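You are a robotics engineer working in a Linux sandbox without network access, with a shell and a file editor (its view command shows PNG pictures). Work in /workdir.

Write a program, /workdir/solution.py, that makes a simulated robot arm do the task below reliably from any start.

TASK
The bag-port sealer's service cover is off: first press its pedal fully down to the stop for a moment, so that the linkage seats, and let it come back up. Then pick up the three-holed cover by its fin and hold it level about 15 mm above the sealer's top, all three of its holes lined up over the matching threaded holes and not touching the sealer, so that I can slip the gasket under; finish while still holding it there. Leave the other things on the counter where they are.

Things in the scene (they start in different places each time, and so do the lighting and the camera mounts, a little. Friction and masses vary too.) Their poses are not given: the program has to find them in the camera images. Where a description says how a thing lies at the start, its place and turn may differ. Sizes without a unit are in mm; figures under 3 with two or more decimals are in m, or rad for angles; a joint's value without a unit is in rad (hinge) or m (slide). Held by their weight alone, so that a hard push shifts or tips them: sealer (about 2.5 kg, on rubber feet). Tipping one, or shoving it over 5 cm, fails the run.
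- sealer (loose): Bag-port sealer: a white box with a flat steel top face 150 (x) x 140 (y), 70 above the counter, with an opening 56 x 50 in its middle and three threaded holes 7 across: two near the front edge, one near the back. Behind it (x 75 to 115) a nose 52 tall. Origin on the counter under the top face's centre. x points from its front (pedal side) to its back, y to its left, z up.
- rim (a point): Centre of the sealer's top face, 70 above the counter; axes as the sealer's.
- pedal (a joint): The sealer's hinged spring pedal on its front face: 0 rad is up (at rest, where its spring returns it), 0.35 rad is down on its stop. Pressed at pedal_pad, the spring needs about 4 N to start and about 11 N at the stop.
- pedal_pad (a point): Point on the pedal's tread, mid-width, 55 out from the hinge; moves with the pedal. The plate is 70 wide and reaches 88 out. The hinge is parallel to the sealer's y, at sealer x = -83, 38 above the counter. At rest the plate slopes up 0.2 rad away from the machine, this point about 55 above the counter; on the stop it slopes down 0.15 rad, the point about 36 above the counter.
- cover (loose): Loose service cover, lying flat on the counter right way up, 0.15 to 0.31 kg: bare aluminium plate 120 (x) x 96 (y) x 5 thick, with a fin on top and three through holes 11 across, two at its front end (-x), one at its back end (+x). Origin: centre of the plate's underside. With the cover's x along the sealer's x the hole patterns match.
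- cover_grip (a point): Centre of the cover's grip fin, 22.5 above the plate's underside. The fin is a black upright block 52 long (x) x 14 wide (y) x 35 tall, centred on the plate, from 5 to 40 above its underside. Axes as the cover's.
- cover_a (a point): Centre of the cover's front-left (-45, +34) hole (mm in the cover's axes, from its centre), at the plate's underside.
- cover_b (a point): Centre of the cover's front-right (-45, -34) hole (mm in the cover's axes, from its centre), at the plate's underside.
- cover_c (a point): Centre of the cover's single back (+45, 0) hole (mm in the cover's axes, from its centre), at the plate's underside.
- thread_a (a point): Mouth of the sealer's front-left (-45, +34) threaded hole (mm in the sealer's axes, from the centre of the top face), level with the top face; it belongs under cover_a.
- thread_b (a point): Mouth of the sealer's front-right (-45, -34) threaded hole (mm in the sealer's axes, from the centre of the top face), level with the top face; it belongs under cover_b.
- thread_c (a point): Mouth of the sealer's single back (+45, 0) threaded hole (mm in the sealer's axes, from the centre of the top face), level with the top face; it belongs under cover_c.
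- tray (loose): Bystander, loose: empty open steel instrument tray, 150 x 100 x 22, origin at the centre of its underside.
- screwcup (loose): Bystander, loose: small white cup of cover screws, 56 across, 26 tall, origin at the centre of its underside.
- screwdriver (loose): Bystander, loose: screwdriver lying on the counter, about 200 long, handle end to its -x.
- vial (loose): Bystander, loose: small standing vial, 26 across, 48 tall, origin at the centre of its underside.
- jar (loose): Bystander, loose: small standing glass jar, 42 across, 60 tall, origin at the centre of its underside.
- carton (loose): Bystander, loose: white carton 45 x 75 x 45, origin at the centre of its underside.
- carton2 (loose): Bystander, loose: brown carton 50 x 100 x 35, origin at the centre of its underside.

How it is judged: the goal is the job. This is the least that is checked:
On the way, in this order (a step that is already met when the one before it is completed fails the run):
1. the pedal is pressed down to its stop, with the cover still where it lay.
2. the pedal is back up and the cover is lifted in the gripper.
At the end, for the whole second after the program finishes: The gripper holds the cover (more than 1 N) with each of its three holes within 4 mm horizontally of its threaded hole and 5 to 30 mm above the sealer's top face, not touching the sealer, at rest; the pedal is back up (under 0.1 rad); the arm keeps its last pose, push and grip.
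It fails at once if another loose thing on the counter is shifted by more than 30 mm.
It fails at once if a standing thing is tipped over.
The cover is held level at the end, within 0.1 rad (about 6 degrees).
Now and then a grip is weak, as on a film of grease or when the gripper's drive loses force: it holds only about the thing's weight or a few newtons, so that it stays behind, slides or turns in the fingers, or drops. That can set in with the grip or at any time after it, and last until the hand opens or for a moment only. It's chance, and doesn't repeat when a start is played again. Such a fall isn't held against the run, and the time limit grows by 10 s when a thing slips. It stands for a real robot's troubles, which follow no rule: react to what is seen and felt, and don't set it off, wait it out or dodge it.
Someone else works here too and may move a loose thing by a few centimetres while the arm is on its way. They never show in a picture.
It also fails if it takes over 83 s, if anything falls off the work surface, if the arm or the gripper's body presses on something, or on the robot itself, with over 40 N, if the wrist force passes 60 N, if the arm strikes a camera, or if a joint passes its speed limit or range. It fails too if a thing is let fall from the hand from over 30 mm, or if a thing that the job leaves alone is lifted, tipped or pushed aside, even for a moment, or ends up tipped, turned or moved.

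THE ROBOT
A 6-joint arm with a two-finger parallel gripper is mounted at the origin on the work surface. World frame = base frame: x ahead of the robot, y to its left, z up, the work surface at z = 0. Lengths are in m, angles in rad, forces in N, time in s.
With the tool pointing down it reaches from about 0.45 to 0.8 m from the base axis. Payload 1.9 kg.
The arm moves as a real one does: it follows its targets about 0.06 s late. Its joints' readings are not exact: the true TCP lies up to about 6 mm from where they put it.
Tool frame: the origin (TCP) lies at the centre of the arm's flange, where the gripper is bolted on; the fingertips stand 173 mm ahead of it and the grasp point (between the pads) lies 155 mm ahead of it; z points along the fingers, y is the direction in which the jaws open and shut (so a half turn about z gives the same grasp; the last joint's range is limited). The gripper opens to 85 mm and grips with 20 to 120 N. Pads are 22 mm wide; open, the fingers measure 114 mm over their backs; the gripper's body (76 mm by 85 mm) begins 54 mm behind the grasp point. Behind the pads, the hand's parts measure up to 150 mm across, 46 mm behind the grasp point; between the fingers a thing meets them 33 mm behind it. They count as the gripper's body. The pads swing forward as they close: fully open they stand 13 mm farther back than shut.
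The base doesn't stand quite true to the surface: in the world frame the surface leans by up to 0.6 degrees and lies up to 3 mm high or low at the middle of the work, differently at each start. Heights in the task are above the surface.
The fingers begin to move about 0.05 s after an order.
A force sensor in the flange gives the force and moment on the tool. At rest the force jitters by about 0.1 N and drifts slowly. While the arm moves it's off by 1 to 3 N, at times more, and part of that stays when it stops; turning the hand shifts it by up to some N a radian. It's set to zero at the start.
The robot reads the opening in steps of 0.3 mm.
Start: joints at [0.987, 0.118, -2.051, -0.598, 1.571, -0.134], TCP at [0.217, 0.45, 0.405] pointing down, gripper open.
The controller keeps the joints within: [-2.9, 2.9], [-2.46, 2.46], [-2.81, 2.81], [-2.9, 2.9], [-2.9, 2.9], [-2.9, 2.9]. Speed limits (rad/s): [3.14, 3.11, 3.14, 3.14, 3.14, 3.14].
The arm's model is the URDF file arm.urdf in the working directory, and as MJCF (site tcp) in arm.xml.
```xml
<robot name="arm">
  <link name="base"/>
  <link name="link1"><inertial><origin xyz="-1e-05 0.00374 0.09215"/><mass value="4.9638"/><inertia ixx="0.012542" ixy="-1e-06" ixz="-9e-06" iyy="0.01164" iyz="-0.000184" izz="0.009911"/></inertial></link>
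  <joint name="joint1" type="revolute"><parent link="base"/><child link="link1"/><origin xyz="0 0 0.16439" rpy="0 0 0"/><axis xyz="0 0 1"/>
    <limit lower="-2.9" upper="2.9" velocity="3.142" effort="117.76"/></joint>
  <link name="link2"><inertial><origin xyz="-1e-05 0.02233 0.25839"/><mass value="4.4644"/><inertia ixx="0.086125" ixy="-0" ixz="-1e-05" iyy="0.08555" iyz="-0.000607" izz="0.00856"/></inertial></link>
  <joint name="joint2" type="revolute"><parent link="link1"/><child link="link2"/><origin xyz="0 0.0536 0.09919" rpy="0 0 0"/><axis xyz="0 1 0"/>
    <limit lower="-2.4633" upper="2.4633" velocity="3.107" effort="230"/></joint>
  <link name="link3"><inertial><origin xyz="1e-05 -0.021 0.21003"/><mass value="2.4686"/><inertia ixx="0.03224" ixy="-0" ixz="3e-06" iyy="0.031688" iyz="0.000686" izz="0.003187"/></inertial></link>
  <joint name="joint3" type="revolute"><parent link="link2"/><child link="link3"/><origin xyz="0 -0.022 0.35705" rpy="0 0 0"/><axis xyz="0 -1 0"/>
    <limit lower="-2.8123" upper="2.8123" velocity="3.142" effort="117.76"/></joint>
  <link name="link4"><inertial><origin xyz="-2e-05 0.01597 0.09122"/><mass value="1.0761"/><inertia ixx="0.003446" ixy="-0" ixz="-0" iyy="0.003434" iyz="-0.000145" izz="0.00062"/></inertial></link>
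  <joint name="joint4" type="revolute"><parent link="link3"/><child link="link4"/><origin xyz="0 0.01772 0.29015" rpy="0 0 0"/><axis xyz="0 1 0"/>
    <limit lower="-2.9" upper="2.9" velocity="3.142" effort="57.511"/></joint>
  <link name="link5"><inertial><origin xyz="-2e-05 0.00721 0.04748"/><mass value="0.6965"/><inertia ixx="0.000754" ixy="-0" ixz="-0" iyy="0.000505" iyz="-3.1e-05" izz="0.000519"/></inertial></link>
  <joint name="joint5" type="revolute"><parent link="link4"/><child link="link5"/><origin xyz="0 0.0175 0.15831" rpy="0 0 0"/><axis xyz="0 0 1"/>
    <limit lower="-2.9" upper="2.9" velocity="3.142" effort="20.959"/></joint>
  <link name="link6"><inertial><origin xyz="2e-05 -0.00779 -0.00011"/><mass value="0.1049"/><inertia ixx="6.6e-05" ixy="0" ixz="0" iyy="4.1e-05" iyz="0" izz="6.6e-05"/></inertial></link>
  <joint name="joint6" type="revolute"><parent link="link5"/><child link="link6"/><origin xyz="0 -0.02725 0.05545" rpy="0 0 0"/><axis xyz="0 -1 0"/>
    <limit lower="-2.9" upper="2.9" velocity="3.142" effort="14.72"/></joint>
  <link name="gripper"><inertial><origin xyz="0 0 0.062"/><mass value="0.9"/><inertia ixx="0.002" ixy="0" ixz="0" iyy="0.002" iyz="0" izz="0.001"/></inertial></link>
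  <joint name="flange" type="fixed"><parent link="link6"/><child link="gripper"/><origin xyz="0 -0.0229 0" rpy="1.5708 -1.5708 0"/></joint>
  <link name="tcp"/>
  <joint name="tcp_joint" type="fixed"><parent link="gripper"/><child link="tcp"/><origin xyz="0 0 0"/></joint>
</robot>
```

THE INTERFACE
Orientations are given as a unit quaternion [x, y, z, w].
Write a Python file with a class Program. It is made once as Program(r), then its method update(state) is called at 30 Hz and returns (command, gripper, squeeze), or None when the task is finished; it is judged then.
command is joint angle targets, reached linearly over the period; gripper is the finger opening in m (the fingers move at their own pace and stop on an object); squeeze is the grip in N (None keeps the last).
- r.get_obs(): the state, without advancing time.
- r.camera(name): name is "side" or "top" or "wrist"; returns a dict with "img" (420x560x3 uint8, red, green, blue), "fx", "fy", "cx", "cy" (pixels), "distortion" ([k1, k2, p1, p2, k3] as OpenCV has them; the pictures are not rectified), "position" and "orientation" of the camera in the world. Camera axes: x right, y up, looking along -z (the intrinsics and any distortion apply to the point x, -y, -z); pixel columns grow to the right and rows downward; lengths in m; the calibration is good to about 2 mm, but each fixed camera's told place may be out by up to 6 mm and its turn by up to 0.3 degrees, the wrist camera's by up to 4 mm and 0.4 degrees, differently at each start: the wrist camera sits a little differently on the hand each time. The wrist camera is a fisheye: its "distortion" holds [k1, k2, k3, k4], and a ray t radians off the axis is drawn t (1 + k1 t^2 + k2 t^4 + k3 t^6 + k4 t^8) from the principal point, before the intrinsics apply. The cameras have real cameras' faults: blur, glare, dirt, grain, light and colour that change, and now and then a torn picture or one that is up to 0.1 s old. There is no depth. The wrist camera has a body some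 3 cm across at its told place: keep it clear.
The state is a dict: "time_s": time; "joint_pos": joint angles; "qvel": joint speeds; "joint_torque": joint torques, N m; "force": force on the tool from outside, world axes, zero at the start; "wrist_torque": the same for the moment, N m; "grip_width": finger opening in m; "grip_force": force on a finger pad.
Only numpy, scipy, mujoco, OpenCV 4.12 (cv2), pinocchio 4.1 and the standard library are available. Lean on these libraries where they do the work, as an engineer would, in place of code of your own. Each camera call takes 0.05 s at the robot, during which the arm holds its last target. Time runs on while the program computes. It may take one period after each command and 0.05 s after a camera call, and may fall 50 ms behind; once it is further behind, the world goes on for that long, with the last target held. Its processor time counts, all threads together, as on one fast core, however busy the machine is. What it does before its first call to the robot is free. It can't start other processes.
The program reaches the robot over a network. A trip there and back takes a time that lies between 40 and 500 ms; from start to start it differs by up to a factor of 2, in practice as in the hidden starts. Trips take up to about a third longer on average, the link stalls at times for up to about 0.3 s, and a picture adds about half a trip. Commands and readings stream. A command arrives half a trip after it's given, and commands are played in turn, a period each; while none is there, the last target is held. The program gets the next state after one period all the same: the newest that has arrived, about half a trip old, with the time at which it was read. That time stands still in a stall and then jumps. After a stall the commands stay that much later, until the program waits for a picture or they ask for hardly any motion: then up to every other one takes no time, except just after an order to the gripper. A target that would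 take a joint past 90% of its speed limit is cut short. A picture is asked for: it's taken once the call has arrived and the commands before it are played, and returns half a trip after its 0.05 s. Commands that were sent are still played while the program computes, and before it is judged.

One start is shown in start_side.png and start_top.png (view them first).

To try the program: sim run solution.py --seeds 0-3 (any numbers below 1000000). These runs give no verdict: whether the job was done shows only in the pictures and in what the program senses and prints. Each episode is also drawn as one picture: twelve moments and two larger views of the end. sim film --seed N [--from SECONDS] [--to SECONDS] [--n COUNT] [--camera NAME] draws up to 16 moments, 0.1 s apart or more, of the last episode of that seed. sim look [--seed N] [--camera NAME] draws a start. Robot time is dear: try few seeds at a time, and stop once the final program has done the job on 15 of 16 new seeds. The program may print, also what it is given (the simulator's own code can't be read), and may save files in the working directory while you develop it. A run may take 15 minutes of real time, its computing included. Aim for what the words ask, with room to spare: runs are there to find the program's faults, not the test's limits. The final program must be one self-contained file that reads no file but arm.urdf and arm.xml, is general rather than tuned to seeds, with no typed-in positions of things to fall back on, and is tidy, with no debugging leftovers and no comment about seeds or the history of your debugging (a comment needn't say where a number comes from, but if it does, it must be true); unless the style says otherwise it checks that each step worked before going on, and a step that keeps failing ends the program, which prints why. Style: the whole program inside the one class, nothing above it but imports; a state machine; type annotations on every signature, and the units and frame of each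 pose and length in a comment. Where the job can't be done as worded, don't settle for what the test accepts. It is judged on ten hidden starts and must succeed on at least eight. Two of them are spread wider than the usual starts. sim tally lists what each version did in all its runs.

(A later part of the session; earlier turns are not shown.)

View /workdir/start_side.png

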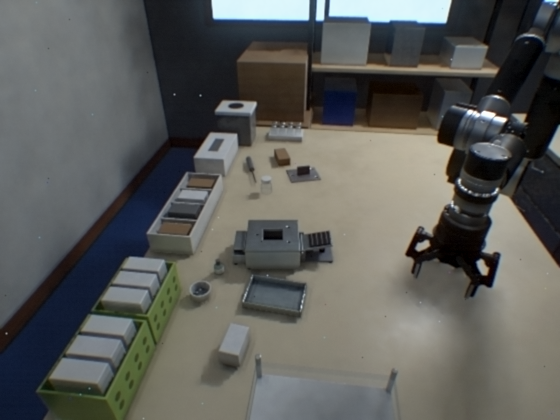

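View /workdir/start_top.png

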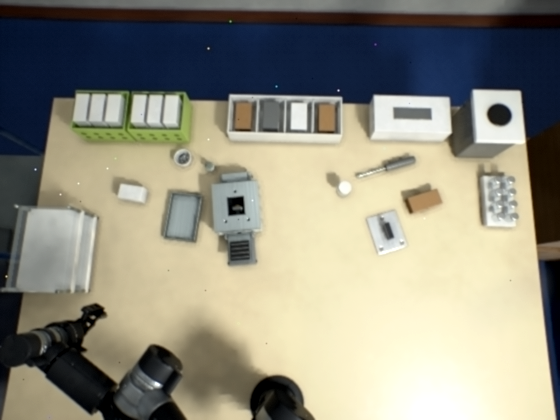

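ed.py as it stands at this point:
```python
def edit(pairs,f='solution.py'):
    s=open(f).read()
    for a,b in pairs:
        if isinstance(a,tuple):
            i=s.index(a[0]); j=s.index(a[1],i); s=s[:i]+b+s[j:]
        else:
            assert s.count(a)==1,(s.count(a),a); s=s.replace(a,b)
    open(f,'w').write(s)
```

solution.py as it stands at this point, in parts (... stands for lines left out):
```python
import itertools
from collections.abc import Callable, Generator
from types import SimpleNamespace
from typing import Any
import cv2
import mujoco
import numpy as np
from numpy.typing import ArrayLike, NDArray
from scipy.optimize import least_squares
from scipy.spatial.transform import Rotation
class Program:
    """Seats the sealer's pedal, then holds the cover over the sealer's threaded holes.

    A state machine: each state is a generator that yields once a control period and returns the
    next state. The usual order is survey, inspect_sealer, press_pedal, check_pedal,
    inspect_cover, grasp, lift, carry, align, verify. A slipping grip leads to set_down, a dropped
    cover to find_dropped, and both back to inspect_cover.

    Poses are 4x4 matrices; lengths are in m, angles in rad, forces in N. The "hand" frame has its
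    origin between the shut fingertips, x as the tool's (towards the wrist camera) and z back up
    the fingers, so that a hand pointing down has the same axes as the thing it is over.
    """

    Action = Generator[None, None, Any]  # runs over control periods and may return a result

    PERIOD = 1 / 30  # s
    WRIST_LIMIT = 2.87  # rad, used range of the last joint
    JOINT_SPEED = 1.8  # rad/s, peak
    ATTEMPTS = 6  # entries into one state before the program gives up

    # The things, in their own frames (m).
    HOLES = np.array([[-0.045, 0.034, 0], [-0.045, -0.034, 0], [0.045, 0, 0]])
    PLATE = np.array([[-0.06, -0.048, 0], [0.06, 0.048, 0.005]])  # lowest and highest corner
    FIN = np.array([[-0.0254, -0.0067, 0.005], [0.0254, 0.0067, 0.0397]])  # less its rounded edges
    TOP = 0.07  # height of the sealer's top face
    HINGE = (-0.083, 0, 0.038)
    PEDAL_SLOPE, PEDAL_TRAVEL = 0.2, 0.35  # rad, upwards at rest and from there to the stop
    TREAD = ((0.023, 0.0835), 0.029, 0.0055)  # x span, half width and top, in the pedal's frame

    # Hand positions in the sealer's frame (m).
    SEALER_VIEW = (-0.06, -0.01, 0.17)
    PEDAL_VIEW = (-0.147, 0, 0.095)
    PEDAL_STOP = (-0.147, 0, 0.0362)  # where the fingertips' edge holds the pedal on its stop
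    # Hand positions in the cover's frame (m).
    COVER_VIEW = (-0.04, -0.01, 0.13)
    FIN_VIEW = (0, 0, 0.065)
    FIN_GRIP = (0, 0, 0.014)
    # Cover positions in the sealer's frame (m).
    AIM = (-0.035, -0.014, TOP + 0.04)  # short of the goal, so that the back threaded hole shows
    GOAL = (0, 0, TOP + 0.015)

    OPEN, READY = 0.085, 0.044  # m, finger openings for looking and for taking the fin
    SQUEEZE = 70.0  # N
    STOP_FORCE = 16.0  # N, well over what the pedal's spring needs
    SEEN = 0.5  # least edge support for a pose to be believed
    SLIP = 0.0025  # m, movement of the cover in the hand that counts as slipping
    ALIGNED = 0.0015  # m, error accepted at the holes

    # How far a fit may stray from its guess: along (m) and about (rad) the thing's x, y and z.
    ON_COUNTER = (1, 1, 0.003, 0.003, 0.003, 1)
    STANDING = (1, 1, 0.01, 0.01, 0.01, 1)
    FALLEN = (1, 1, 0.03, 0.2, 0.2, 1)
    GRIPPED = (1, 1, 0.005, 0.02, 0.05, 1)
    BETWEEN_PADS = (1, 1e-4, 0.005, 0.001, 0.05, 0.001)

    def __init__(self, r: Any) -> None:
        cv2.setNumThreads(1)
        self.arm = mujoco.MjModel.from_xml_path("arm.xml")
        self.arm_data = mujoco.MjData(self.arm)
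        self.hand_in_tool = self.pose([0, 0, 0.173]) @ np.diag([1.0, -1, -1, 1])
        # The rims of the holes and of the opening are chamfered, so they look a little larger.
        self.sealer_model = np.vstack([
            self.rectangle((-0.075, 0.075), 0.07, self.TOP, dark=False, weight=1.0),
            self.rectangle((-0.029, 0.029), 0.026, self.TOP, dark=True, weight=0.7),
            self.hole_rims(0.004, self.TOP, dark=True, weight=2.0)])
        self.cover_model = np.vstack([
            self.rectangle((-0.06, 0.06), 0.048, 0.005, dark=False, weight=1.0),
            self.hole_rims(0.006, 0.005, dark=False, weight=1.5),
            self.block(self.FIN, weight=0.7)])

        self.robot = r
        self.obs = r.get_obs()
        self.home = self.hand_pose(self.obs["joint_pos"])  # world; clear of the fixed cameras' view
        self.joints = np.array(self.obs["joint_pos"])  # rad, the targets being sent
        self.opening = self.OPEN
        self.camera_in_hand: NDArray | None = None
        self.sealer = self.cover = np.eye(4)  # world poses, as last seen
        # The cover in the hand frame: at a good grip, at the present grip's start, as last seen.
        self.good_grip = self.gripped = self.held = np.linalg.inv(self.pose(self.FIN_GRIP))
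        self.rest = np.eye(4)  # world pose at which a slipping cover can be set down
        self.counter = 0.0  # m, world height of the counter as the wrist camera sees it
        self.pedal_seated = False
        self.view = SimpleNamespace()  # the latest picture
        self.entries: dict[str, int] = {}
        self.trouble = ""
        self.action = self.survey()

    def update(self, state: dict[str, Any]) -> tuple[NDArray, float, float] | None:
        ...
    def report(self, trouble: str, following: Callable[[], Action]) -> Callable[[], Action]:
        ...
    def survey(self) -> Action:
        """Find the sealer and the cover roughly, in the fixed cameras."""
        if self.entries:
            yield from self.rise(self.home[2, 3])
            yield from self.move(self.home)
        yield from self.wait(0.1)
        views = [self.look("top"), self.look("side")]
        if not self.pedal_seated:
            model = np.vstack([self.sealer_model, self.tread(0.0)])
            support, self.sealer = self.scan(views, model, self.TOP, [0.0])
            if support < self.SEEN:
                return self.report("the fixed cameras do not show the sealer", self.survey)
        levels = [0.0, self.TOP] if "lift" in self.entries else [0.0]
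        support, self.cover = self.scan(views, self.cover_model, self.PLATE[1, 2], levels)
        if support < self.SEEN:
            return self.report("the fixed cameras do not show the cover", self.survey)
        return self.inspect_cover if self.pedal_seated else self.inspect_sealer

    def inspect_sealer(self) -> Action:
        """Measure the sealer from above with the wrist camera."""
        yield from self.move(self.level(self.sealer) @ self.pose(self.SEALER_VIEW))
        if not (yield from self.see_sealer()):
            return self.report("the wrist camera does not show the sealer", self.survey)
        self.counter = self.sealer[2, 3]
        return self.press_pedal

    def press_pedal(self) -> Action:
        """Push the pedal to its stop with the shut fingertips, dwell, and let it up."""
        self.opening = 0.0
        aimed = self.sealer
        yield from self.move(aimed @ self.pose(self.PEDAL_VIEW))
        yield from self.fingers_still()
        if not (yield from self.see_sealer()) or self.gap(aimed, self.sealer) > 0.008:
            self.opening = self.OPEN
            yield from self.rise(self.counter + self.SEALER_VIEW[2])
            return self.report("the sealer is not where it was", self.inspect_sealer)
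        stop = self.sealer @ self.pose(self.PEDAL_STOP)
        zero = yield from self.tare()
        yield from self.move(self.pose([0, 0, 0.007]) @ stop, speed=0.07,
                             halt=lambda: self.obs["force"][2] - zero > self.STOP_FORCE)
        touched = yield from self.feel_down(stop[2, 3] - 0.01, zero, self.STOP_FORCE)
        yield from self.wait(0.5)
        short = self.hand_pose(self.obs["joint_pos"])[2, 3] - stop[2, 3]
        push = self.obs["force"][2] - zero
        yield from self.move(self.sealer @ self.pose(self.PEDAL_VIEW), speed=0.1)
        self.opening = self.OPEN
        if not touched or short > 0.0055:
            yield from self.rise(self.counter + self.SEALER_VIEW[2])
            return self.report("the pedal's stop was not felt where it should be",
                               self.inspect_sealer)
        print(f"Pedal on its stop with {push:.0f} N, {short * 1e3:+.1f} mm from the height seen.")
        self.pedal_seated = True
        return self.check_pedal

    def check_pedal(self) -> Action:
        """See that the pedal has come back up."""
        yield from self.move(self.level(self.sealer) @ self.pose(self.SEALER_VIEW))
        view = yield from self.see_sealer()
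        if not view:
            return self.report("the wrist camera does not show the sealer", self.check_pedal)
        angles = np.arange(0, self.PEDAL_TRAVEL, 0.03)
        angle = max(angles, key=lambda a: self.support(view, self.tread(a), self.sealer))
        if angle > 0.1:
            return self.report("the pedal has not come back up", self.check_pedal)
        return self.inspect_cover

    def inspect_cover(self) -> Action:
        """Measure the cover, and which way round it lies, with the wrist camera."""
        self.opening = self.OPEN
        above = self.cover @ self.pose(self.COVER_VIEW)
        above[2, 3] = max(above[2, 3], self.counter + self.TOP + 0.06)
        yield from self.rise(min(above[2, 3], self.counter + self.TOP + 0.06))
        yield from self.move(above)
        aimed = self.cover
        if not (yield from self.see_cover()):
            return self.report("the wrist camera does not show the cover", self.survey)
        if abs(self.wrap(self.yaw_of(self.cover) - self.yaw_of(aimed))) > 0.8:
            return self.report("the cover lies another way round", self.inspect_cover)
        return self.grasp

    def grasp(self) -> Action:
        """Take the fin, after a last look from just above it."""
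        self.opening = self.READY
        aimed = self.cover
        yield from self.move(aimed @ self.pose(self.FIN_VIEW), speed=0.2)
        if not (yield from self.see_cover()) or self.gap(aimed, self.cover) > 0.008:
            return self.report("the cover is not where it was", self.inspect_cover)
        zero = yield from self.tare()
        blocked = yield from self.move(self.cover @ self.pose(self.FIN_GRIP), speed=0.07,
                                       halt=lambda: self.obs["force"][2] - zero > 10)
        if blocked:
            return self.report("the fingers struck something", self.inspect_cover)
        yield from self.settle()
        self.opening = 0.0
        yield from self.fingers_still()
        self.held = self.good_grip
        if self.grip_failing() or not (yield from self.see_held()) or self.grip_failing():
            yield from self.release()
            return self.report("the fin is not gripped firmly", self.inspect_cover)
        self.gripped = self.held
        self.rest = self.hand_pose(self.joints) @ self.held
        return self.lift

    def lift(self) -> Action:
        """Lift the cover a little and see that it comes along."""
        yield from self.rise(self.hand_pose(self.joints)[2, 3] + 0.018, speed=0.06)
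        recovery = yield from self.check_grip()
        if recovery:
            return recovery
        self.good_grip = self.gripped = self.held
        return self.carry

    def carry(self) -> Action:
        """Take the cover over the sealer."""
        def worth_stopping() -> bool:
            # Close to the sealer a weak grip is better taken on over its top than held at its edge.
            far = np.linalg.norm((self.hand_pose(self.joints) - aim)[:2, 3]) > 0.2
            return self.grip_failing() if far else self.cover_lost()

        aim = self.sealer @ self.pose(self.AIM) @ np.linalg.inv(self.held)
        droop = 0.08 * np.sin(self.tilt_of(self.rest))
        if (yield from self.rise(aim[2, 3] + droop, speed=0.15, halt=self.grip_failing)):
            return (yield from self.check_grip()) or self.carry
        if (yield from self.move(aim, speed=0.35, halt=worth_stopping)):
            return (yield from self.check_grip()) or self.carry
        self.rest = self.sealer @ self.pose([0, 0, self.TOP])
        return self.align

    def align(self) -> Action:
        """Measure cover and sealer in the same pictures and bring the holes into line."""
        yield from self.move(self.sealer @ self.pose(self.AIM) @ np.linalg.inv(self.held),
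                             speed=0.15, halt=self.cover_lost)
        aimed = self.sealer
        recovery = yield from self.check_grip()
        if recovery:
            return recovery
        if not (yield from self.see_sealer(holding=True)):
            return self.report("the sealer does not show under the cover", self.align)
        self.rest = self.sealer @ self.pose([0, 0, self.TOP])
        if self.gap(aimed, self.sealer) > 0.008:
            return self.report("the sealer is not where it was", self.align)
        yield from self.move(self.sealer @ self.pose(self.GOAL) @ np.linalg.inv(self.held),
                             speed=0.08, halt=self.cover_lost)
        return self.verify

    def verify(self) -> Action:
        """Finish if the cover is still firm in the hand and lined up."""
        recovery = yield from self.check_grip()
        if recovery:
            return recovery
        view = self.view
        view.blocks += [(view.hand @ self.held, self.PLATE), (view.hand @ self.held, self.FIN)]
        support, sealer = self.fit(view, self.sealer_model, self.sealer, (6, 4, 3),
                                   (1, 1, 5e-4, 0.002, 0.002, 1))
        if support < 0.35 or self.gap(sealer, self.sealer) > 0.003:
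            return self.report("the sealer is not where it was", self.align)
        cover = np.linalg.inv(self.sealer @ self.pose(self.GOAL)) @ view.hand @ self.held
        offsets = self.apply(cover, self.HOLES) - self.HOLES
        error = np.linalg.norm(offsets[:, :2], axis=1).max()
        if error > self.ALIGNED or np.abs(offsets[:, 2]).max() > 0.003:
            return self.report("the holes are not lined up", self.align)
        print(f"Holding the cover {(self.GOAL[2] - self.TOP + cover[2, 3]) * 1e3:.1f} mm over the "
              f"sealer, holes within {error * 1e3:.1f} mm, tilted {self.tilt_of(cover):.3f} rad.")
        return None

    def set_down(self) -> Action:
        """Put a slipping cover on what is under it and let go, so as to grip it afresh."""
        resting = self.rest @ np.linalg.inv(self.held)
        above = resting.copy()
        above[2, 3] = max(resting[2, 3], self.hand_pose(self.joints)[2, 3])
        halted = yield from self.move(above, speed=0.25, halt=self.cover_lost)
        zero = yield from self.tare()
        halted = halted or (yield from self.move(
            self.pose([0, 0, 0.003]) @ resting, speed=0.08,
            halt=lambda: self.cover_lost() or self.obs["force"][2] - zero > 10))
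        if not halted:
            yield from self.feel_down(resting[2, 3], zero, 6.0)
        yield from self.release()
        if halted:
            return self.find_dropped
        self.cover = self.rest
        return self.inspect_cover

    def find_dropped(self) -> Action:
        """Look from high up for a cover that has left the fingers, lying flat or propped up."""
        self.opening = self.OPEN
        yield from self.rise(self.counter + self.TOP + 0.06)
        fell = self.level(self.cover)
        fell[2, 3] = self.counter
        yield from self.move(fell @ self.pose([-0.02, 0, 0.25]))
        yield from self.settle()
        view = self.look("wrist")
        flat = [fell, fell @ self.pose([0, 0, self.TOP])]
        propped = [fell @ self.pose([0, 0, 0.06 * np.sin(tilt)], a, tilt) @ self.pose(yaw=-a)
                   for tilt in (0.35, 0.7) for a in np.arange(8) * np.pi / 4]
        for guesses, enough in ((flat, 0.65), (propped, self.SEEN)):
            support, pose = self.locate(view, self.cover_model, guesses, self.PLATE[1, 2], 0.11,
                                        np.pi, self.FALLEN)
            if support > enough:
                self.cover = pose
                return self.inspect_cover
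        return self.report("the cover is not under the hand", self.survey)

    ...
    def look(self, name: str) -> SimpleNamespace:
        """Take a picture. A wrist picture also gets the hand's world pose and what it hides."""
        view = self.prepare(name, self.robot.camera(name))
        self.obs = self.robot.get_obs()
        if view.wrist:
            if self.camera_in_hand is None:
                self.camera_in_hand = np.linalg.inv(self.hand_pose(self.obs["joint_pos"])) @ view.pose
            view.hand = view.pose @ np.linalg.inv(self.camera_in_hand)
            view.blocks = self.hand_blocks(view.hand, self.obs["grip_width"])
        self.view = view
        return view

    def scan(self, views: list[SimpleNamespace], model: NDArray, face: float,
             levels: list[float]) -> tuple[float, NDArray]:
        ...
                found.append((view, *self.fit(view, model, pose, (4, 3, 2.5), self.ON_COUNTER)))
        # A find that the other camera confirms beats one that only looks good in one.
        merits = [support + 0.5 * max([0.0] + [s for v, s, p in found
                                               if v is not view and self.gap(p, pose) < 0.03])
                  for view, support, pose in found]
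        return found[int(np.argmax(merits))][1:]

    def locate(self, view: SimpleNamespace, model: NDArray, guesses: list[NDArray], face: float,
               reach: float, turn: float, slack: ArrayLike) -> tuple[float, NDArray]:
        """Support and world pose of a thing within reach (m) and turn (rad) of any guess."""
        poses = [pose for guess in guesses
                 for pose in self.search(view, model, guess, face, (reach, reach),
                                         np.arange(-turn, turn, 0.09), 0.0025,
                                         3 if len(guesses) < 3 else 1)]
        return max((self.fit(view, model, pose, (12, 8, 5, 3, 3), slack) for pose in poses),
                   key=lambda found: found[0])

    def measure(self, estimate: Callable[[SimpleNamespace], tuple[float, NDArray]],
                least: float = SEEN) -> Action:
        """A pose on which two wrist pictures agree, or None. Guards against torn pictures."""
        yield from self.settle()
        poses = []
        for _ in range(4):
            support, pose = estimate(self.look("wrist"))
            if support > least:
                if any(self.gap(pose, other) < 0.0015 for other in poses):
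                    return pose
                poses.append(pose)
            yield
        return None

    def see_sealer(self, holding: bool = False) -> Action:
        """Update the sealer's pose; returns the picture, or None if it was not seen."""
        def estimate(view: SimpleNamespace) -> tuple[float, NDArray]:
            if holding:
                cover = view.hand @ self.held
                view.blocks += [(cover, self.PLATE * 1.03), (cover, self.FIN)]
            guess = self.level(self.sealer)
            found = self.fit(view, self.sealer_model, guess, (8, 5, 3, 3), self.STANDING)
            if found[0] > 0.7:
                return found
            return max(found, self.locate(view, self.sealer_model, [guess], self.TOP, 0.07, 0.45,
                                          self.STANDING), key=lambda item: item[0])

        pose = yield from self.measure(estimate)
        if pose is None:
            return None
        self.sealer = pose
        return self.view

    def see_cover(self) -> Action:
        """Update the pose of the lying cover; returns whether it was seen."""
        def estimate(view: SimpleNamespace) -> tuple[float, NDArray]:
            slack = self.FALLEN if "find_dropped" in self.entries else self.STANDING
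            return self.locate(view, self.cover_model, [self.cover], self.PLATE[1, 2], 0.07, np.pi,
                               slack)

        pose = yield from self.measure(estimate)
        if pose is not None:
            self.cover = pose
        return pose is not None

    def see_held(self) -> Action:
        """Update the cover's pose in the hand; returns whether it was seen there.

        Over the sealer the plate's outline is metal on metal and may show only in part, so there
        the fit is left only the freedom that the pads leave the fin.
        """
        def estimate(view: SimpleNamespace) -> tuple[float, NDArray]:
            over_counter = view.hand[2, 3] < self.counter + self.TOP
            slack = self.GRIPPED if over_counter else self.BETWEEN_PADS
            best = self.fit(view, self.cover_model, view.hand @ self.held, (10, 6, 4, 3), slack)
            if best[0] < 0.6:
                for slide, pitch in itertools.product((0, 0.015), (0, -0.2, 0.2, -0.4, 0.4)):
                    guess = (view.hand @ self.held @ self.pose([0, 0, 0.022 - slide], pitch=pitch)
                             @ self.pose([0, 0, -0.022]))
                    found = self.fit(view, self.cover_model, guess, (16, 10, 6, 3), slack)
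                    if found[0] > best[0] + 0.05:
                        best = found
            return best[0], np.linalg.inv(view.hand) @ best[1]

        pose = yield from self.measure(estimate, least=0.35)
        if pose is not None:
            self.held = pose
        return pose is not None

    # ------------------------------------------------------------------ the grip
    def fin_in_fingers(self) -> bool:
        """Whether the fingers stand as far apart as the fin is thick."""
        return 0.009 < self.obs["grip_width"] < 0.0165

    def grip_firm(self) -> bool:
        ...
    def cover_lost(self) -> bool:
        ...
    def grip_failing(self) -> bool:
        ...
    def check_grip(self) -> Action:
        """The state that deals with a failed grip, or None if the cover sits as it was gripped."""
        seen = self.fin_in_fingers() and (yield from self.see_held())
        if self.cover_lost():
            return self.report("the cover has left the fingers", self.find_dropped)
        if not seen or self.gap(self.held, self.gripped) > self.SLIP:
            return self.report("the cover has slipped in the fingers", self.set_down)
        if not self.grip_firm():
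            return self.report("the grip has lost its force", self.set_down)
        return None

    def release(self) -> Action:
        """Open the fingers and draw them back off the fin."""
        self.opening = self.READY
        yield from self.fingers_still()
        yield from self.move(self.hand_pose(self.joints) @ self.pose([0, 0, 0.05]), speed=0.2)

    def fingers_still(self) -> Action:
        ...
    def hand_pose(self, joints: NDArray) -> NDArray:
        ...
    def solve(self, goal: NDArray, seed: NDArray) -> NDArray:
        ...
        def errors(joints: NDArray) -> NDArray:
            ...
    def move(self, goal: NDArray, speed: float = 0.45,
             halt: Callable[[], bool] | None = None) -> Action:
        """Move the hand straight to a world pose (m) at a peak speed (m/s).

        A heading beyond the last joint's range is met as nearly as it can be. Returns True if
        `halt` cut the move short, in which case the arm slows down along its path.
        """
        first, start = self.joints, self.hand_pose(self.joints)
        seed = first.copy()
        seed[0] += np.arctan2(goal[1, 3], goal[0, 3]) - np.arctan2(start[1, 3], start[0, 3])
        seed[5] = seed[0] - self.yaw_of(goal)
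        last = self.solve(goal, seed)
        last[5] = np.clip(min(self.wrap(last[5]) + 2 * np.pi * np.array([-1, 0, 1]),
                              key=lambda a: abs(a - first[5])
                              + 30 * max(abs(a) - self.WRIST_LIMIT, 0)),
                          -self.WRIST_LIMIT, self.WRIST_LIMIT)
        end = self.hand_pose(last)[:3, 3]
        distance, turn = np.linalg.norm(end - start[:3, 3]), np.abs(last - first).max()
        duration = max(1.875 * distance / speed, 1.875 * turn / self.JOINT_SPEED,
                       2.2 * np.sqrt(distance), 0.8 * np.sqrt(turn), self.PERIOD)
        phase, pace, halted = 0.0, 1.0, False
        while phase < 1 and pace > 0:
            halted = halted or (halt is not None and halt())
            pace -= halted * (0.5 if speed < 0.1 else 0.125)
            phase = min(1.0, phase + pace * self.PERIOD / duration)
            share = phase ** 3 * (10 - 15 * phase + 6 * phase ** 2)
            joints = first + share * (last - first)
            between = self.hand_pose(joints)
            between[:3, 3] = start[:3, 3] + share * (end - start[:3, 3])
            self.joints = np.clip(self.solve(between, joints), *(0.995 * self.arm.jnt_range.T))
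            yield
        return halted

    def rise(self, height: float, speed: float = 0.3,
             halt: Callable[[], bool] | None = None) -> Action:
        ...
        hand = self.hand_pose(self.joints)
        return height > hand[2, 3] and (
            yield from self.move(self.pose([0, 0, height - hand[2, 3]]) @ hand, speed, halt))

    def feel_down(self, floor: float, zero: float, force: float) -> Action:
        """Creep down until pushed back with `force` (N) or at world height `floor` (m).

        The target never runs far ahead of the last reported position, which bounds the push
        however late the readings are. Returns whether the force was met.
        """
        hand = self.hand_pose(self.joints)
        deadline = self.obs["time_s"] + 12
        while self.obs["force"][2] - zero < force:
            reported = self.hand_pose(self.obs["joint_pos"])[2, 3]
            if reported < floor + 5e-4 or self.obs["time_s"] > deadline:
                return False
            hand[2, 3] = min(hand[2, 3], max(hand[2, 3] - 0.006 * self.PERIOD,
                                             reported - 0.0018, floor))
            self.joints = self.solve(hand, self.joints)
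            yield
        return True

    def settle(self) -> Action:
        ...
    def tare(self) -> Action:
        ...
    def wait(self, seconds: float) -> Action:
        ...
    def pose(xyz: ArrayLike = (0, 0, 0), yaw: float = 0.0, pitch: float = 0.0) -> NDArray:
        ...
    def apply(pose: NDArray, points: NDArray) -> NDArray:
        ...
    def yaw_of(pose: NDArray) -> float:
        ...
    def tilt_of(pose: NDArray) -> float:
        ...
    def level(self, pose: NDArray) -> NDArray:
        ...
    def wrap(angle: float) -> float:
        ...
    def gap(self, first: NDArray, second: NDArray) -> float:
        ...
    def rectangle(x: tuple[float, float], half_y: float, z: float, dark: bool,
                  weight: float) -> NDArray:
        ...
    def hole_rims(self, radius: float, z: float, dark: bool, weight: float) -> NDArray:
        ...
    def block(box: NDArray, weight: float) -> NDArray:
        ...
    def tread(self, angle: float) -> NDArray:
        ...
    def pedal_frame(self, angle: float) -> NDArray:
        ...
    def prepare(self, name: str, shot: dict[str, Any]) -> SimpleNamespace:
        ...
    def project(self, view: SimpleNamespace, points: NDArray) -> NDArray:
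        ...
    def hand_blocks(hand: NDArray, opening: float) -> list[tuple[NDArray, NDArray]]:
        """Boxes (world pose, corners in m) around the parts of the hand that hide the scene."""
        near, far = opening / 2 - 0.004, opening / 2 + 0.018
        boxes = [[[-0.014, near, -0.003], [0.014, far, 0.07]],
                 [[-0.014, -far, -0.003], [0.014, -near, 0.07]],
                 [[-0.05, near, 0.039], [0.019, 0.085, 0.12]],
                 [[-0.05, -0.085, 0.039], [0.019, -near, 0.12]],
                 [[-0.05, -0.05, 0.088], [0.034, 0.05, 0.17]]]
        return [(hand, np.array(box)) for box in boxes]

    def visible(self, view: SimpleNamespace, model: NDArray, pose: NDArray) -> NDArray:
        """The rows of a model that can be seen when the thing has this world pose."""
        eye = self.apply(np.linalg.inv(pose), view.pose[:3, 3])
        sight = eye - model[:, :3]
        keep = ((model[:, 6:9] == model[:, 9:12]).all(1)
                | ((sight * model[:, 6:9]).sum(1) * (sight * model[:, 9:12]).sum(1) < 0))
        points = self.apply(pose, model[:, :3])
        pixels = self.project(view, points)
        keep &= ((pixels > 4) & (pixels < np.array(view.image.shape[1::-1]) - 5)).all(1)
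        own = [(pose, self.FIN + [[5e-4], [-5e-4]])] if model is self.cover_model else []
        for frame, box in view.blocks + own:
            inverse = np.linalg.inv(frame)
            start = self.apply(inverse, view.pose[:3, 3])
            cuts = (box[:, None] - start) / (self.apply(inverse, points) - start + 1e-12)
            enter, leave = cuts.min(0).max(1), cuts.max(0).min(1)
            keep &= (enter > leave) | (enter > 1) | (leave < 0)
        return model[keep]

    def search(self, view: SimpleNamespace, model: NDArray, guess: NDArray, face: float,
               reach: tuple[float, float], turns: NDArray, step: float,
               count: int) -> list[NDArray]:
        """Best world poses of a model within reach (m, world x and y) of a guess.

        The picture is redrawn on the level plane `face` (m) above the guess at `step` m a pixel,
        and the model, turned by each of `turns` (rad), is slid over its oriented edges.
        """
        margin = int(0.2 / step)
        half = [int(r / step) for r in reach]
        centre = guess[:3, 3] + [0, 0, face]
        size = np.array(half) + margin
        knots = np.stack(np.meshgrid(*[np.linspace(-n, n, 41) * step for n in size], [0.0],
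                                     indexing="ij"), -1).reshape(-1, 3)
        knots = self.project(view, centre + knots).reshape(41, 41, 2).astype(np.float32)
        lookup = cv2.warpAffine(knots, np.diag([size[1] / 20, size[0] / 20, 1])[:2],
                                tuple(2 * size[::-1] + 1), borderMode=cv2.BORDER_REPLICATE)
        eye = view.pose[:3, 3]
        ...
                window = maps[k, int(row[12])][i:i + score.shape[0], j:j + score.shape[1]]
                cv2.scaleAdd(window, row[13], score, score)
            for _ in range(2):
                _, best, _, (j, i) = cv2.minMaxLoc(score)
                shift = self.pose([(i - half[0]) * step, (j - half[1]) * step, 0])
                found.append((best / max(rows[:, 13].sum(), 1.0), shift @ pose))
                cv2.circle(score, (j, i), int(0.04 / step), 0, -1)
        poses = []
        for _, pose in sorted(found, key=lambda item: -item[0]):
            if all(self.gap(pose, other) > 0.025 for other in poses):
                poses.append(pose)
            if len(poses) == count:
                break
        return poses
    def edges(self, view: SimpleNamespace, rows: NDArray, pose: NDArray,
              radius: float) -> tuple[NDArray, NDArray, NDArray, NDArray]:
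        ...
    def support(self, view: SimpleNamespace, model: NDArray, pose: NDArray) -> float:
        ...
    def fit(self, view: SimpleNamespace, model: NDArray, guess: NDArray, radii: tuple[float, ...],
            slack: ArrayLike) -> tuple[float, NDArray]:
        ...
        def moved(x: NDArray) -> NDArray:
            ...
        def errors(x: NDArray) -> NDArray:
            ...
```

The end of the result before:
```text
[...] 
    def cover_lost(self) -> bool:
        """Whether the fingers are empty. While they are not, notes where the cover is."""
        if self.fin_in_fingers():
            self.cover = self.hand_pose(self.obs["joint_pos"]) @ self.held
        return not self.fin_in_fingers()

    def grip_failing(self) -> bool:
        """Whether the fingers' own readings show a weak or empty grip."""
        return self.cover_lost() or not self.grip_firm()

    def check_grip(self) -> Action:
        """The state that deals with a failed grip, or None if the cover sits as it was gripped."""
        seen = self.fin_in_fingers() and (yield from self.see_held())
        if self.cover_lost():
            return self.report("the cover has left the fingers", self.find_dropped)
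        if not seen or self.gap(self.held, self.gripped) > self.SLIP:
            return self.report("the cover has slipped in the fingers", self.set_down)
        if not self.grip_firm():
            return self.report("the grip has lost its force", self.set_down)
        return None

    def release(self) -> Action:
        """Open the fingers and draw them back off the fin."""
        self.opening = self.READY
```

```bash
cd /workdir; python - <<'E'
from ed import edit
edit([
('''    Poses are 4x4 matrices; lengths are in m, angles in rad, forces in N. The "hand" frame has its
    origin between the shut fingertips, x as the tool's (towards the wrist camera) and z back up
    the fingers, so that a hand pointing down has the same axes as the thing it is over.
''','''    Poses are 4x4 matrices, in the world frame unless another is named; lengths are in m, angles
    in rad, forces in N. The "hand" frame has its origin between the shut fingertips, x as the
    tool's (towards the wrist camera) and z back up the fingers, so that a hand pointing down has
    the same axes as the thing it is over.
'''),
('''    HINGE = (-0.083, 0, 0.038)
''','''    HINGE = (-0.083, 0, 0.038)  # middle of the pedal's hinge, in the sealer's frame
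'''),
('''    # Hand positions in the sealer's frame (m).
''','''    # The part of the counter that the fixed cameras search: world x of its middle, half sizes (m).
    WORK_X, WORK_REACH = 0.58, (0.24, 0.54)
    CLEAR = 0.13  # m above the counter, a fingertip height that passes over the things on it
    # Hand positions in the sealer's frame (m).
'''),
('''    SLIP = 0.0025 ''','''    MOVED = 0.008  # m, change between two looks at a thing that calls for a fresh approach
    SLIP = 0.0025 '''),
('''    BETWEEN_PADS = (1, 1e-4, 0.005, 0.001, 0.05, 0.001)
''','''    BETWEEN_PADS = (1, 1e-4, 0.005, 0.001, 0.05, 0.001)
    SHOVED = (1, 1, 5e-4, 0.002, 0.002, 1)
'''),
('''np.diag([1.0, -1, -1, 1])
        # The rims of the holes and of the opening are chamfered, so they look a little larger.
''','''np.diag([1.0, -1, -1, 1])  # m, tool frame
        # Edges in each thing's frame (m). Holes and opening look a little larger than they are.
'''),
('''        self.camera_in_hand: NDArray | None = None
''','''        camera = self.prepare("wrist", r.camera("wrist")).pose  # world, with the arm at rest
        self.camera_in_hand = np.linalg.inv(self.home) @ camera  # hand frame
'''),
('''        self.opening = self.OPEN
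        camera =''','''        self.opening = self.OPEN  # m, the order being sent
        camera ='''),
('''        self.pedal_seated = False
''','''        self.doubted: list[NDArray] = []  # world poses at which the wrist camera found nothing
        self.pedal_seated = False
'''),
(('        if self.entries:\n','    def inspect_sealer'),'''        if self.entries:
            yield from self.rise(self.home[2, 3])
            yield from self.move(self.home)
            yield from self.settle()
        views = [self.look("top"), self.look("side")]
        if not self.pedal_seated:
            model = np.vstack([self.sealer_model, self.tread(0.0)])
            support, self.sealer = self.scan(views, model, self.TOP, [0.0], self.doubted)
            if support < self.SEEN:
                return self.report("the fixed cameras do not show the sealer", self.survey)
        if "lift" in self.entries:  # it may have fallen on the sealer
            levels, unlikely = [0.0, self.TOP], self.doubted
        else:
            levels = [0.0]
            unlikely = self.doubted + [self.sealer, self.sealer @ self.pose(self.PEDAL_STOP)]
        support, self.cover = self.scan(views, self.cover_model, self.PLATE[1, 2], levels, unlikely)
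        if support < self.SEEN:
            return self.report("the fixed cameras do not show the cover", self.survey)
        return self.inspect_cover if self.pedal_seated else self.inspect_sealer

'''),
('''            return self.report("the wrist camera does not show the sealer", self.survey)
''','''            self.doubted.append(self.sealer)
            return self.report("the wrist camera does not show the sealer", self.survey)
'''),
('''            return self.report("the wrist camera does not show the cover", self.survey)
''','''            self.doubted.append(self.cover)
            return self.report("the wrist camera does not show the cover", self.survey)
'''),
(('        if not (yield from self.see_sealer()) or self.gap','        print(f"Pedal'),'''        if not (yield from self.see_sealer()) or self.gap(aimed, self.sealer) > self.MOVED:
            self.opening = self.OPEN
            yield from self.rise(self.counter + self.CLEAR)
            return self.report("the sealer is not where it was", self.inspect_sealer)
        stop = self.sealer @ self.pose(self.PEDAL_STOP)  # hand, world
        zero = yield from self.tare()
        # Briskly to 7 mm above where the stop was seen, then by feel to at most 10 mm below it.
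        yield from self.move(self.pose([0, 0, 0.007]) @ stop, speed=0.07,
                             halt=lambda: self.obs["force"][2] - zero > self.STOP_FORCE)
        touched = yield from self.feel_down(stop[2, 3] - 0.01, zero, self.STOP_FORCE)
        yield from self.wait(0.5)
        short = self.hand_pose(self.obs["joint_pos"])[2, 3] - stop[2, 3]  # m, world z
        push = self.obs["force"][2] - zero  # N
        yield from self.move(self.sealer @ self.pose(self.PEDAL_VIEW), speed=0.1)
        self.opening = self.OPEN
        if not touched or short > 0.0055:
            yield from self.rise(self.counter + self.CLEAR)
            return self.report("the pedal's stop was not felt where it should be",
                               self.inspect_sealer)
'''),
('''        view = yield from self.see_sealer()
        if not view:
''','''        if not (yield from self.see_sealer()):
'''),
('''0.03)
        angle = max(angles, key=lambda a: self.support(view, self''','''0.03)  # rad
        angle = max(angles, key=lambda a: self.support(self.view, self'''),
('''        above = self.cover @ self.pose(self.COVER_VIEW)
        above[2, 3] = max(above[2, 3], self.counter + self.TOP + 0.06)
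        yield from self.rise(min(above[2, 3], self.counter + self.TOP + 0.06))
''','''        above = self.cover @ self.pose(self.COVER_VIEW)  # hand, world
        above[2, 3] = max(above[2, 3], self.counter + self.CLEAR)
        yield from self.rise(self.counter + self.CLEAR)
'''),
('self.yaw_of(aimed))) > 0.8:','self.yaw_of(aimed))) > 0.8:  # rad'),
('''after a last look from just above it."""''','''after a last look from just above it.

        Where the last joint cannot quite match the cover's heading, the closing pads turn the
        cover square with the hand.
        """'''),
('self.gap(aimed, self.cover) > 0.008','self.gap(aimed, self.cover) > self.MOVED'),
('self.gap(aimed, self.sealer) > 0.008','self.gap(aimed, self.sealer) > self.MOVED'),
('"""Lift the cover a little and see','"""Lift the cover 18 mm, with the fin still between the pads if it stays, and see'),
('''        """Lift the cover 18 mm, with the fin still between the pads if it stays, and see that it comes along."""''','''        """Lift the hand 18 mm and see that the cover comes along."""'''),
('''            # Close to the sealer a weak grip is better taken on over its top than held at its edge.
''','''            # Within 0.2 m it is better to go on over the sealer's top than to stop at its edge.
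'''),
('''np.linalg.inv(self.held)
        droop = 0.08 * np.sin(self.tilt_of(self.rest))
''','''np.linalg.inv(self.held)  # hand, world
        droop = 0.08 * np.sin(self.tilt_of(self.rest))  # m, of the low corner of a tilted cover
'''),
(('        view = self.view\n','        if error > self.ALIGNED'),'''        support, sealer = self.fit(self.past_cover(self.view), self.sealer_model, self.sealer,
                                   (6, 4, 3), self.SHOVED)
        if support < self.GLIMPSED or self.gap(sealer, self.sealer) > 0.003:  # m
            return self.report("the sealer is not where it was", self.align)
        # The cover, and the offsets of its holes (m), in the frame of the goal.
        cover = np.linalg.inv(self.sealer @ self.pose(self.GOAL)) @ self.view.hand @ self.held
        offsets = self.apply(cover, self.HOLES) - self.HOLES
        error = np.linalg.norm(offsets[:, :2], axis=1).max()
'''),
('''    SEEN = 0.5  # least edge support for a pose to be believed
''','''    SEEN = 0.5  # least edge support for a pose to be believed
    GLIMPSED = 0.35  # the same for a half-hidden thing whose place is already known
'''),
('least=0.35','least=self.GLIMPSED'),
('''        resting = self.rest @ np.linalg.inv(self.held)
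''','''        resting = self.rest @ np.linalg.inv(self.held)  # hand, world
'''),
('''        zero = yield from self.tare()
        halted = halted or''','''        zero = yield from self.tare()
        # Briskly to 3 mm above the resting place, then by feel.
        halted = halted or'''),
('''        yield from self.rise(self.counter + self.TOP + 0.06)
        fell = self.level(self.cover)
''','''        yield from self.rise(self.counter + self.CLEAR)
        fell = self.level(self.cover)  # world, on the counter under where it was last held
'''),
('''        flat = [fell,''','''        # World poses around which to search, 0.11 m each way.
        flat = [fell,'''),
('''            if self.camera_in_hand is None:
                self.camera_in_hand = np.linalg.inv(self.hand_pose(self.obs["joint_pos"])) @ view.pose
''',''),
(('    def scan(','    def locate'),'''    def past_cover(self, view: SimpleNamespace) -> SimpleNamespace:
        """The same wrist picture, with the held cover among the things that hide the scene."""
        cover = view.hand @ self.held  # world
        blocks = view.blocks + [(cover, self.PLATE * 1.03), (cover, self.FIN)]
        return SimpleNamespace(**{**vars(view), "blocks": blocks})

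    def scan(self, views: list[SimpleNamespace], model: NDArray, face: float, levels: list[float],
             unlikely: list[NDArray]) -> tuple[float, NDArray]:
        """Support and world pose of a thing anywhere in reach, standing at one of `levels` (m).

        A find gains if the other camera confirms it within 30 mm, and loses within 60 mm of one
        of the `unlikely` world poses.
        """
        def merit(find: tuple[SimpleNamespace, float, NDArray]) -> float:
            view, support, pose = find
            second = [s for v, s, p in found if v is not view and self.gap(p, pose) < 0.03]
            doubts = sum(np.linalg.norm((pose - other)[:2, 3]) < 0.06 for other in unlikely)
            return support + 0.5 * max(second, default=0.0) - 0.3 * doubts

        found = []
        for view, level in itertools.product(views, levels):
            for pose in self.search(view, model, self.pose([self.WORK_X, 0, level]), face,
                                    self.WORK_REACH, np.arange(60) * np.pi / 30, 0.003, 6):
                found.append((view, *self.fit(view, model, pose, (4, 3, 2.5), self.ON_COUNTER)))
        return max(found, key=merit)[1:]

'''),
('"""A pose on which two wrist pictures agree, or None. Guards against torn pictures."""','"""A pose on which two wrist pictures agree to 1.5 mm (one may be torn), or None."""'),
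(('''        """Update the sealer's pose; returns''','            guess = self.level(self.sealer)'),'''        """Update the sealer's world pose; returns whether it was seen."""
        def estimate(view: SimpleNamespace) -> tuple[float, NDArray]:
            if holding:
                view = self.past_cover(view)
'''),
('''        if pose is None:
            return None
        self.sealer = pose
        return self.view
''','''        if pose is not None:
            self.sealer = pose
        return pose is not None
'''),
('Update the pose of the lying cover','Update the world pose of the lying cover'),
('''            if best[0] < 0.6:
''','''            if best[0] < 0.6:
                # Try it slid down (m) and turned (rad) about the fin's centre, in its own frame.
'''),
('''self.obs["grip_width"] < 0.0165''','''self.obs["grip_width"] < 0.0165  # m'''),
('''        seen = self.fin_in_fingers() and''','''        yield from self.settle()
        seen = self.fin_in_fingers() and'''),
('draw them back off the fin.','draw them back 50 mm, off the fin.'),
('reported - 0.0018, floor','reported - 0.0015, floor'),
('''        The target never runs far ahead of the last reported position, which bounds the push
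        however late the readings are. Returns''','''        The target moves at up to 6 mm/s and stays within 1.5 mm of the last reported position,
        which bounds the push however late the readings are. Returns'''),
('''        first, start = self.joints, self.hand_pose(self.joints)
''','''        first, start = self.joints, self.hand_pose(self.joints)  # rad; world
'''),
('''        end = self.hand_pose(last)[:3, 3]
''','''        end = self.hand_pose(last)[:3, 3]  # m, world
'''),
('''        duration = max(1.875''','''        # A minimum-jerk profile, long enough (s) for the peak speeds and gentle accelerations.
        duration = max(1.875'''),
('''        margin = int(0.2 / step)
''','''        margin = int(0.2 / step)  # pixels, room for the model around its origin
'''),
('''        centre = guess[:3, 3] + [0, 0, face]
''','''        centre = guess[:3, 3] + [0, 0, face]  # m, world
'''),
('''        maps = {}
''','''        maps = {}  # edge likeness by direction (sixteenths of a turn) and by "dark inside"
'''),
('''        poses = []
        for _, pose in sorted(''','''        poses = []  # the best finds that lie 25 mm or more apart
        for _, pose in sorted('''),
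('''        eye = self.apply(np.linalg.inv(pose), view.pose[:3, 3])
''','''        eye = self.apply(np.linalg.inv(pose), view.pose[:3, 3])  # m, the thing's frame
'''),
('''        near, far = opening / 2 - 0.004, opening / 2 + 0.018
''','''        near, far = opening / 2 - 0.004, opening / 2 + 0.018  # m, a finger's span in the hand's y
'''),
])
E
awk 'length>100{print FILENAME": "FNR}' solution.py; sed -n '/def release/,$p' solution.py | head -150; sim run solution.py --seeds 100-103
```

```text
    def release(self) -> Action:
        """Open the fingers and draw them back 50 mm, off the fin."""
        self.opening = self.READY
        yield from self.fingers_still()
        yield from self.move(self.hand_pose(self.joints) @ self.pose([0, 0, 0.05]), speed=0.2)

    def fingers_still(self) -> Action:
        """Wait until the fingers have reached their order or stopped on something."""
        start, widths = self.obs["time_s"], {}
        while self.obs["time_s"] - start < 2.5:
            widths[self.obs["time_s"]] = width = self.obs["grip_width"]
            recent = list(widths.values())[-5:]
            pressing = self.opening < width < 0.03 and self.obs["grip_force"] > 1
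            if abs(width - self.opening) < 0.002 or (
                    pressing and len(recent) == 5 and np.ptp(recent) < 5e-4):
                return
            yield

    # ------------------------------------------------------------------ motion

    def hand_pose(self, joints: NDArray) -> NDArray:
        """The hand's world pose (m) at these joint angles (rad)."""
        self.arm_data.qpos[:] = joints
        mujoco.mj_kinematics(self.arm, self.arm_data)
        tool = np.eye(4)
        tool[:3, :3] = self.arm_data.site("tcp").xmat.reshape(3, 3)
        tool[:3, 3] = self.arm_data.site("tcp").xpos
        return tool @ self.hand_in_tool

    def solve(self, goal: NDArray, seed: NDArray) -> NDArray:
        """Joint angles (rad) near the seed that put the hand at a world pose (m)."""
        def errors(joints: NDArray) -> NDArray:
            offset = np.linalg.inv(goal) @ self.hand_pose(joints)
            return np.r_[offset[:3, 3], 0.3 * Rotation.from_matrix(offset[:3, :3]).as_rotvec(),
                         1e-3 * (joints - seed)]

        return least_squares(errors, seed, method="lm", xtol=1e-5, max_nfev=200).x

    def move(self, goal: NDArray, speed: float = 0.45,
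             halt: Callable[[], bool] | None = None) -> Action:
        """Move the hand straight to a world pose (m) at a peak speed (m/s).

        A heading beyond the last joint's range is met as nearly as it can be. Returns True if
        `halt` cut the move short, in which case the arm slows down along its path.
        """
        first, start = self.joints, self.hand_pose(self.joints)  # rad; world
        seed = first.copy()
        seed[0] += np.arctan2(goal[1, 3], goal[0, 3]) - np.arctan2(start[1, 3], start[0, 3])
        seed[5] = seed[0] - self.yaw_of(goal)
        last = self.solve(goal, seed)
        last[5] = np.clip(min(self.wrap(last[5]) + 2 * np.pi * np.array([-1, 0, 1]),
                              key=lambda a: abs(a - first[5])
                              + 30 * max(abs(a) - self.WRIST_LIMIT, 0)),
                          -self.WRIST_LIMIT, self.WRIST_LIMIT)
        end = self.hand_pose(last)[:3, 3]  # m, world
        distance, turn = np.linalg.norm(end - start[:3, 3]), np.abs(last - first).max()
        # A minimum-jerk profile, long enough (s) for the peak speeds and gentle accelerations.
        duration = max(1.875 * distance / speed, 1.875 * turn / self.JOINT_SPEED,
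                       2.2 * np.sqrt(distance), 0.8 * np.sqrt(turn), self.PERIOD)
        phase, pace, halted = 0.0, 1.0, False
        while phase < 1 and pace > 0:
            halted = halted or (halt is not None and halt())
            pace -= halted * (0.5 if speed < 0.1 else 0.125)
            phase = min(1.0, phase + pace * self.PERIOD / duration)
            share = phase ** 3 * (10 - 15 * phase + 6 * phase ** 2)
            joints = first + share * (last - first)
            between = self.hand_pose(joints)
            between[:3, 3] = start[:3, 3] + share * (end - start[:3, 3])
            self.joints = np.clip(self.solve(between, joints), *(0.995 * self.arm.jnt_range.T))
            yield
        return halted

    def rise(self, height: float, speed: float = 0.3,
             halt: Callable[[], bool] | None = None) -> Action:
        """Raise the hand straight up to at least this world height (m); returns as move does."""
        hand = self.hand_pose(self.joints)
        return height > hand[2, 3] and (
            yield from self.move(self.pose([0, 0, height - hand[2, 3]]) @ hand, speed, halt))

    def feel_down(self, floor: float, zero: float, force: float) -> Action:
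        """Creep down until pushed back with `force` (N) or at world height `floor` (m).

        The target moves at up to 6 mm/s and stays within 1.5 mm of the last reported position,
        which bounds the push however late the readings are. Returns whether the force was met.
        """
        hand = self.hand_pose(self.joints)
        deadline = self.obs["time_s"] + 12
        while self.obs["force"][2] - zero < force:
            reported = self.hand_pose(self.obs["joint_pos"])[2, 3]
            if reported < floor + 5e-4 or self.obs["time_s"] > deadline:
                return False
            hand[2, 3] = min(hand[2, 3], max(hand[2, 3] - 0.006 * self.PERIOD,
                                             reported - 0.0015, floor))
            self.joints = self.solve(hand, self.joints)
            yield
        return True

    def settle(self) -> Action:
        """Wait until the readings show the arm at rest on its targets."""
        deadline = self.obs["time_s"] + 1.5
        while self.obs["time_s"] < deadline and (
                np.abs(self.obs["joint_pos"] - self.joints).max() > 0.003
                or np.abs(self.obs["qvel"]).max() > 0.02):
            yield

    def tare(self) -> Action:
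        """The upward force reading (N) of the arm at rest."""
        readings = []
        for _ in range(4):
            readings.append(self.obs["force"][2])
            yield
        return float(np.mean(readings))

    def wait(self, seconds: float) -> Action:
        """Hold the targets for a time (s)."""
        for _ in range(round(seconds / self.PERIOD)):
            yield

    # ------------------------------------------------------------------ geometry

    @staticmethod
    def pose(xyz: ArrayLike = (0, 0, 0), yaw: float = 0.0, pitch: float = 0.0) -> NDArray:
        """Pose at xyz (m), turned by yaw about z and then by pitch about its own y (rad)."""
        pose = np.eye(4)
        pose[:3, :3] = Rotation.from_euler("ZY", [yaw, pitch]).as_matrix()
        pose[:3, 3] = xyz
        return pose

    @staticmethod
    def apply(pose: NDArray, points: NDArray) -> NDArray:
        """Points (m) given in the pose's own frame, expressed in its parent frame."""
        return points @ pose[:3, :3].T + pose[:3, 3]

    @staticmethod
    def yaw_of(pose: NDArray) -> float:
        """Heading of the pose's x axis about its parent's z (rad)."""
        return float(np.arctan2(pose[1, 0], pose[0, 0]))

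    @staticmethod
    def tilt_of(pose: NDArray) -> float:
        """Angle between the pose's z axis and its parent's (rad)."""
        return float(np.arccos(np.clip(pose[2, 2], -1, 1)))

    def level(self, pose: NDArray) -> NDArray:
        """A world pose with the same place (m) and heading, but no tilt."""
        return self.pose(pose[:3, 3], self.yaw_of(pose))

    @staticmethod
    def wrap(angle: float) -> float:
        """The same angle within -pi..pi (rad)."""
seed 100: ran (31.47 s, 1.96 s of it while the program computed)
  peaks (forces smoothed over 0.04 s; joint_speed as a share of its limit): {'wrist_N': 33.53, 'joint_speed': 0.57}
  printed:
    Pedal on its stop with 28 N, -2.8 mm from the height seen.
    Holding the cover 15.2 mm over the sealer, holes within 0.3 mm, tilted 0.005 rad.
seed 101: ran (30.57 s, 2.2 s of it while the program computed)
  peaks (forces smoothed over 0.04 s; joint_speed as a share of its limit): {'wrist_N': 27.92, 'joint_speed': 0.55}
  printed:
    Pedal on its stop with 23 N, -4.1 mm from the height seen.
    Holding the cover 14.4 mm over the sealer, holes within 0.2 mm, tilted 0.003 rad.
seed 102: ran (29.83 s, 1.74 s of it while the program computed)
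  peaks (forces smoothed over 0.04 s; joint_speed as a share of its limit): {'wrist_N': 34.27, 'joint_speed': 0.33}; upsets: ['cover was moved 26 mm at 13.9 s']
  printed:
    Pedal on its stop with 27 N, +1.9 mm from the height seen.
    Holding the cover 14.9 mm over the sealer, holes within 0.1 mm, tilted 0.004 rad.
seed 103: ran (33.2 s, 2.25 s of it while the program computed)
  peaks (forces smoothed over 0.04 s; joint_speed as a share of its limit): {'wrist_N': 29.6, 'joint_speed': 0.57}; upsets: ['cover was moved 18 mm at 3.7 s']
  printed:
    Pedal on its stop with 24 N, -2.0 mm from the height seen.
    Holding the cover 14.5 mm over the sealer, holes within 0.1 mm, tilted 0.002 rad.
seed 100 drawn, picture: /workdir/pics/film_18_100.png
seed 101 drawn, picture: /workdir/pics/film_18_101.png
seed 102 drawn, picture: /workdir/pics/film_18_102.png
seed 103 drawn, picture: /workdir/pics/film_18_103.png
4 run
```

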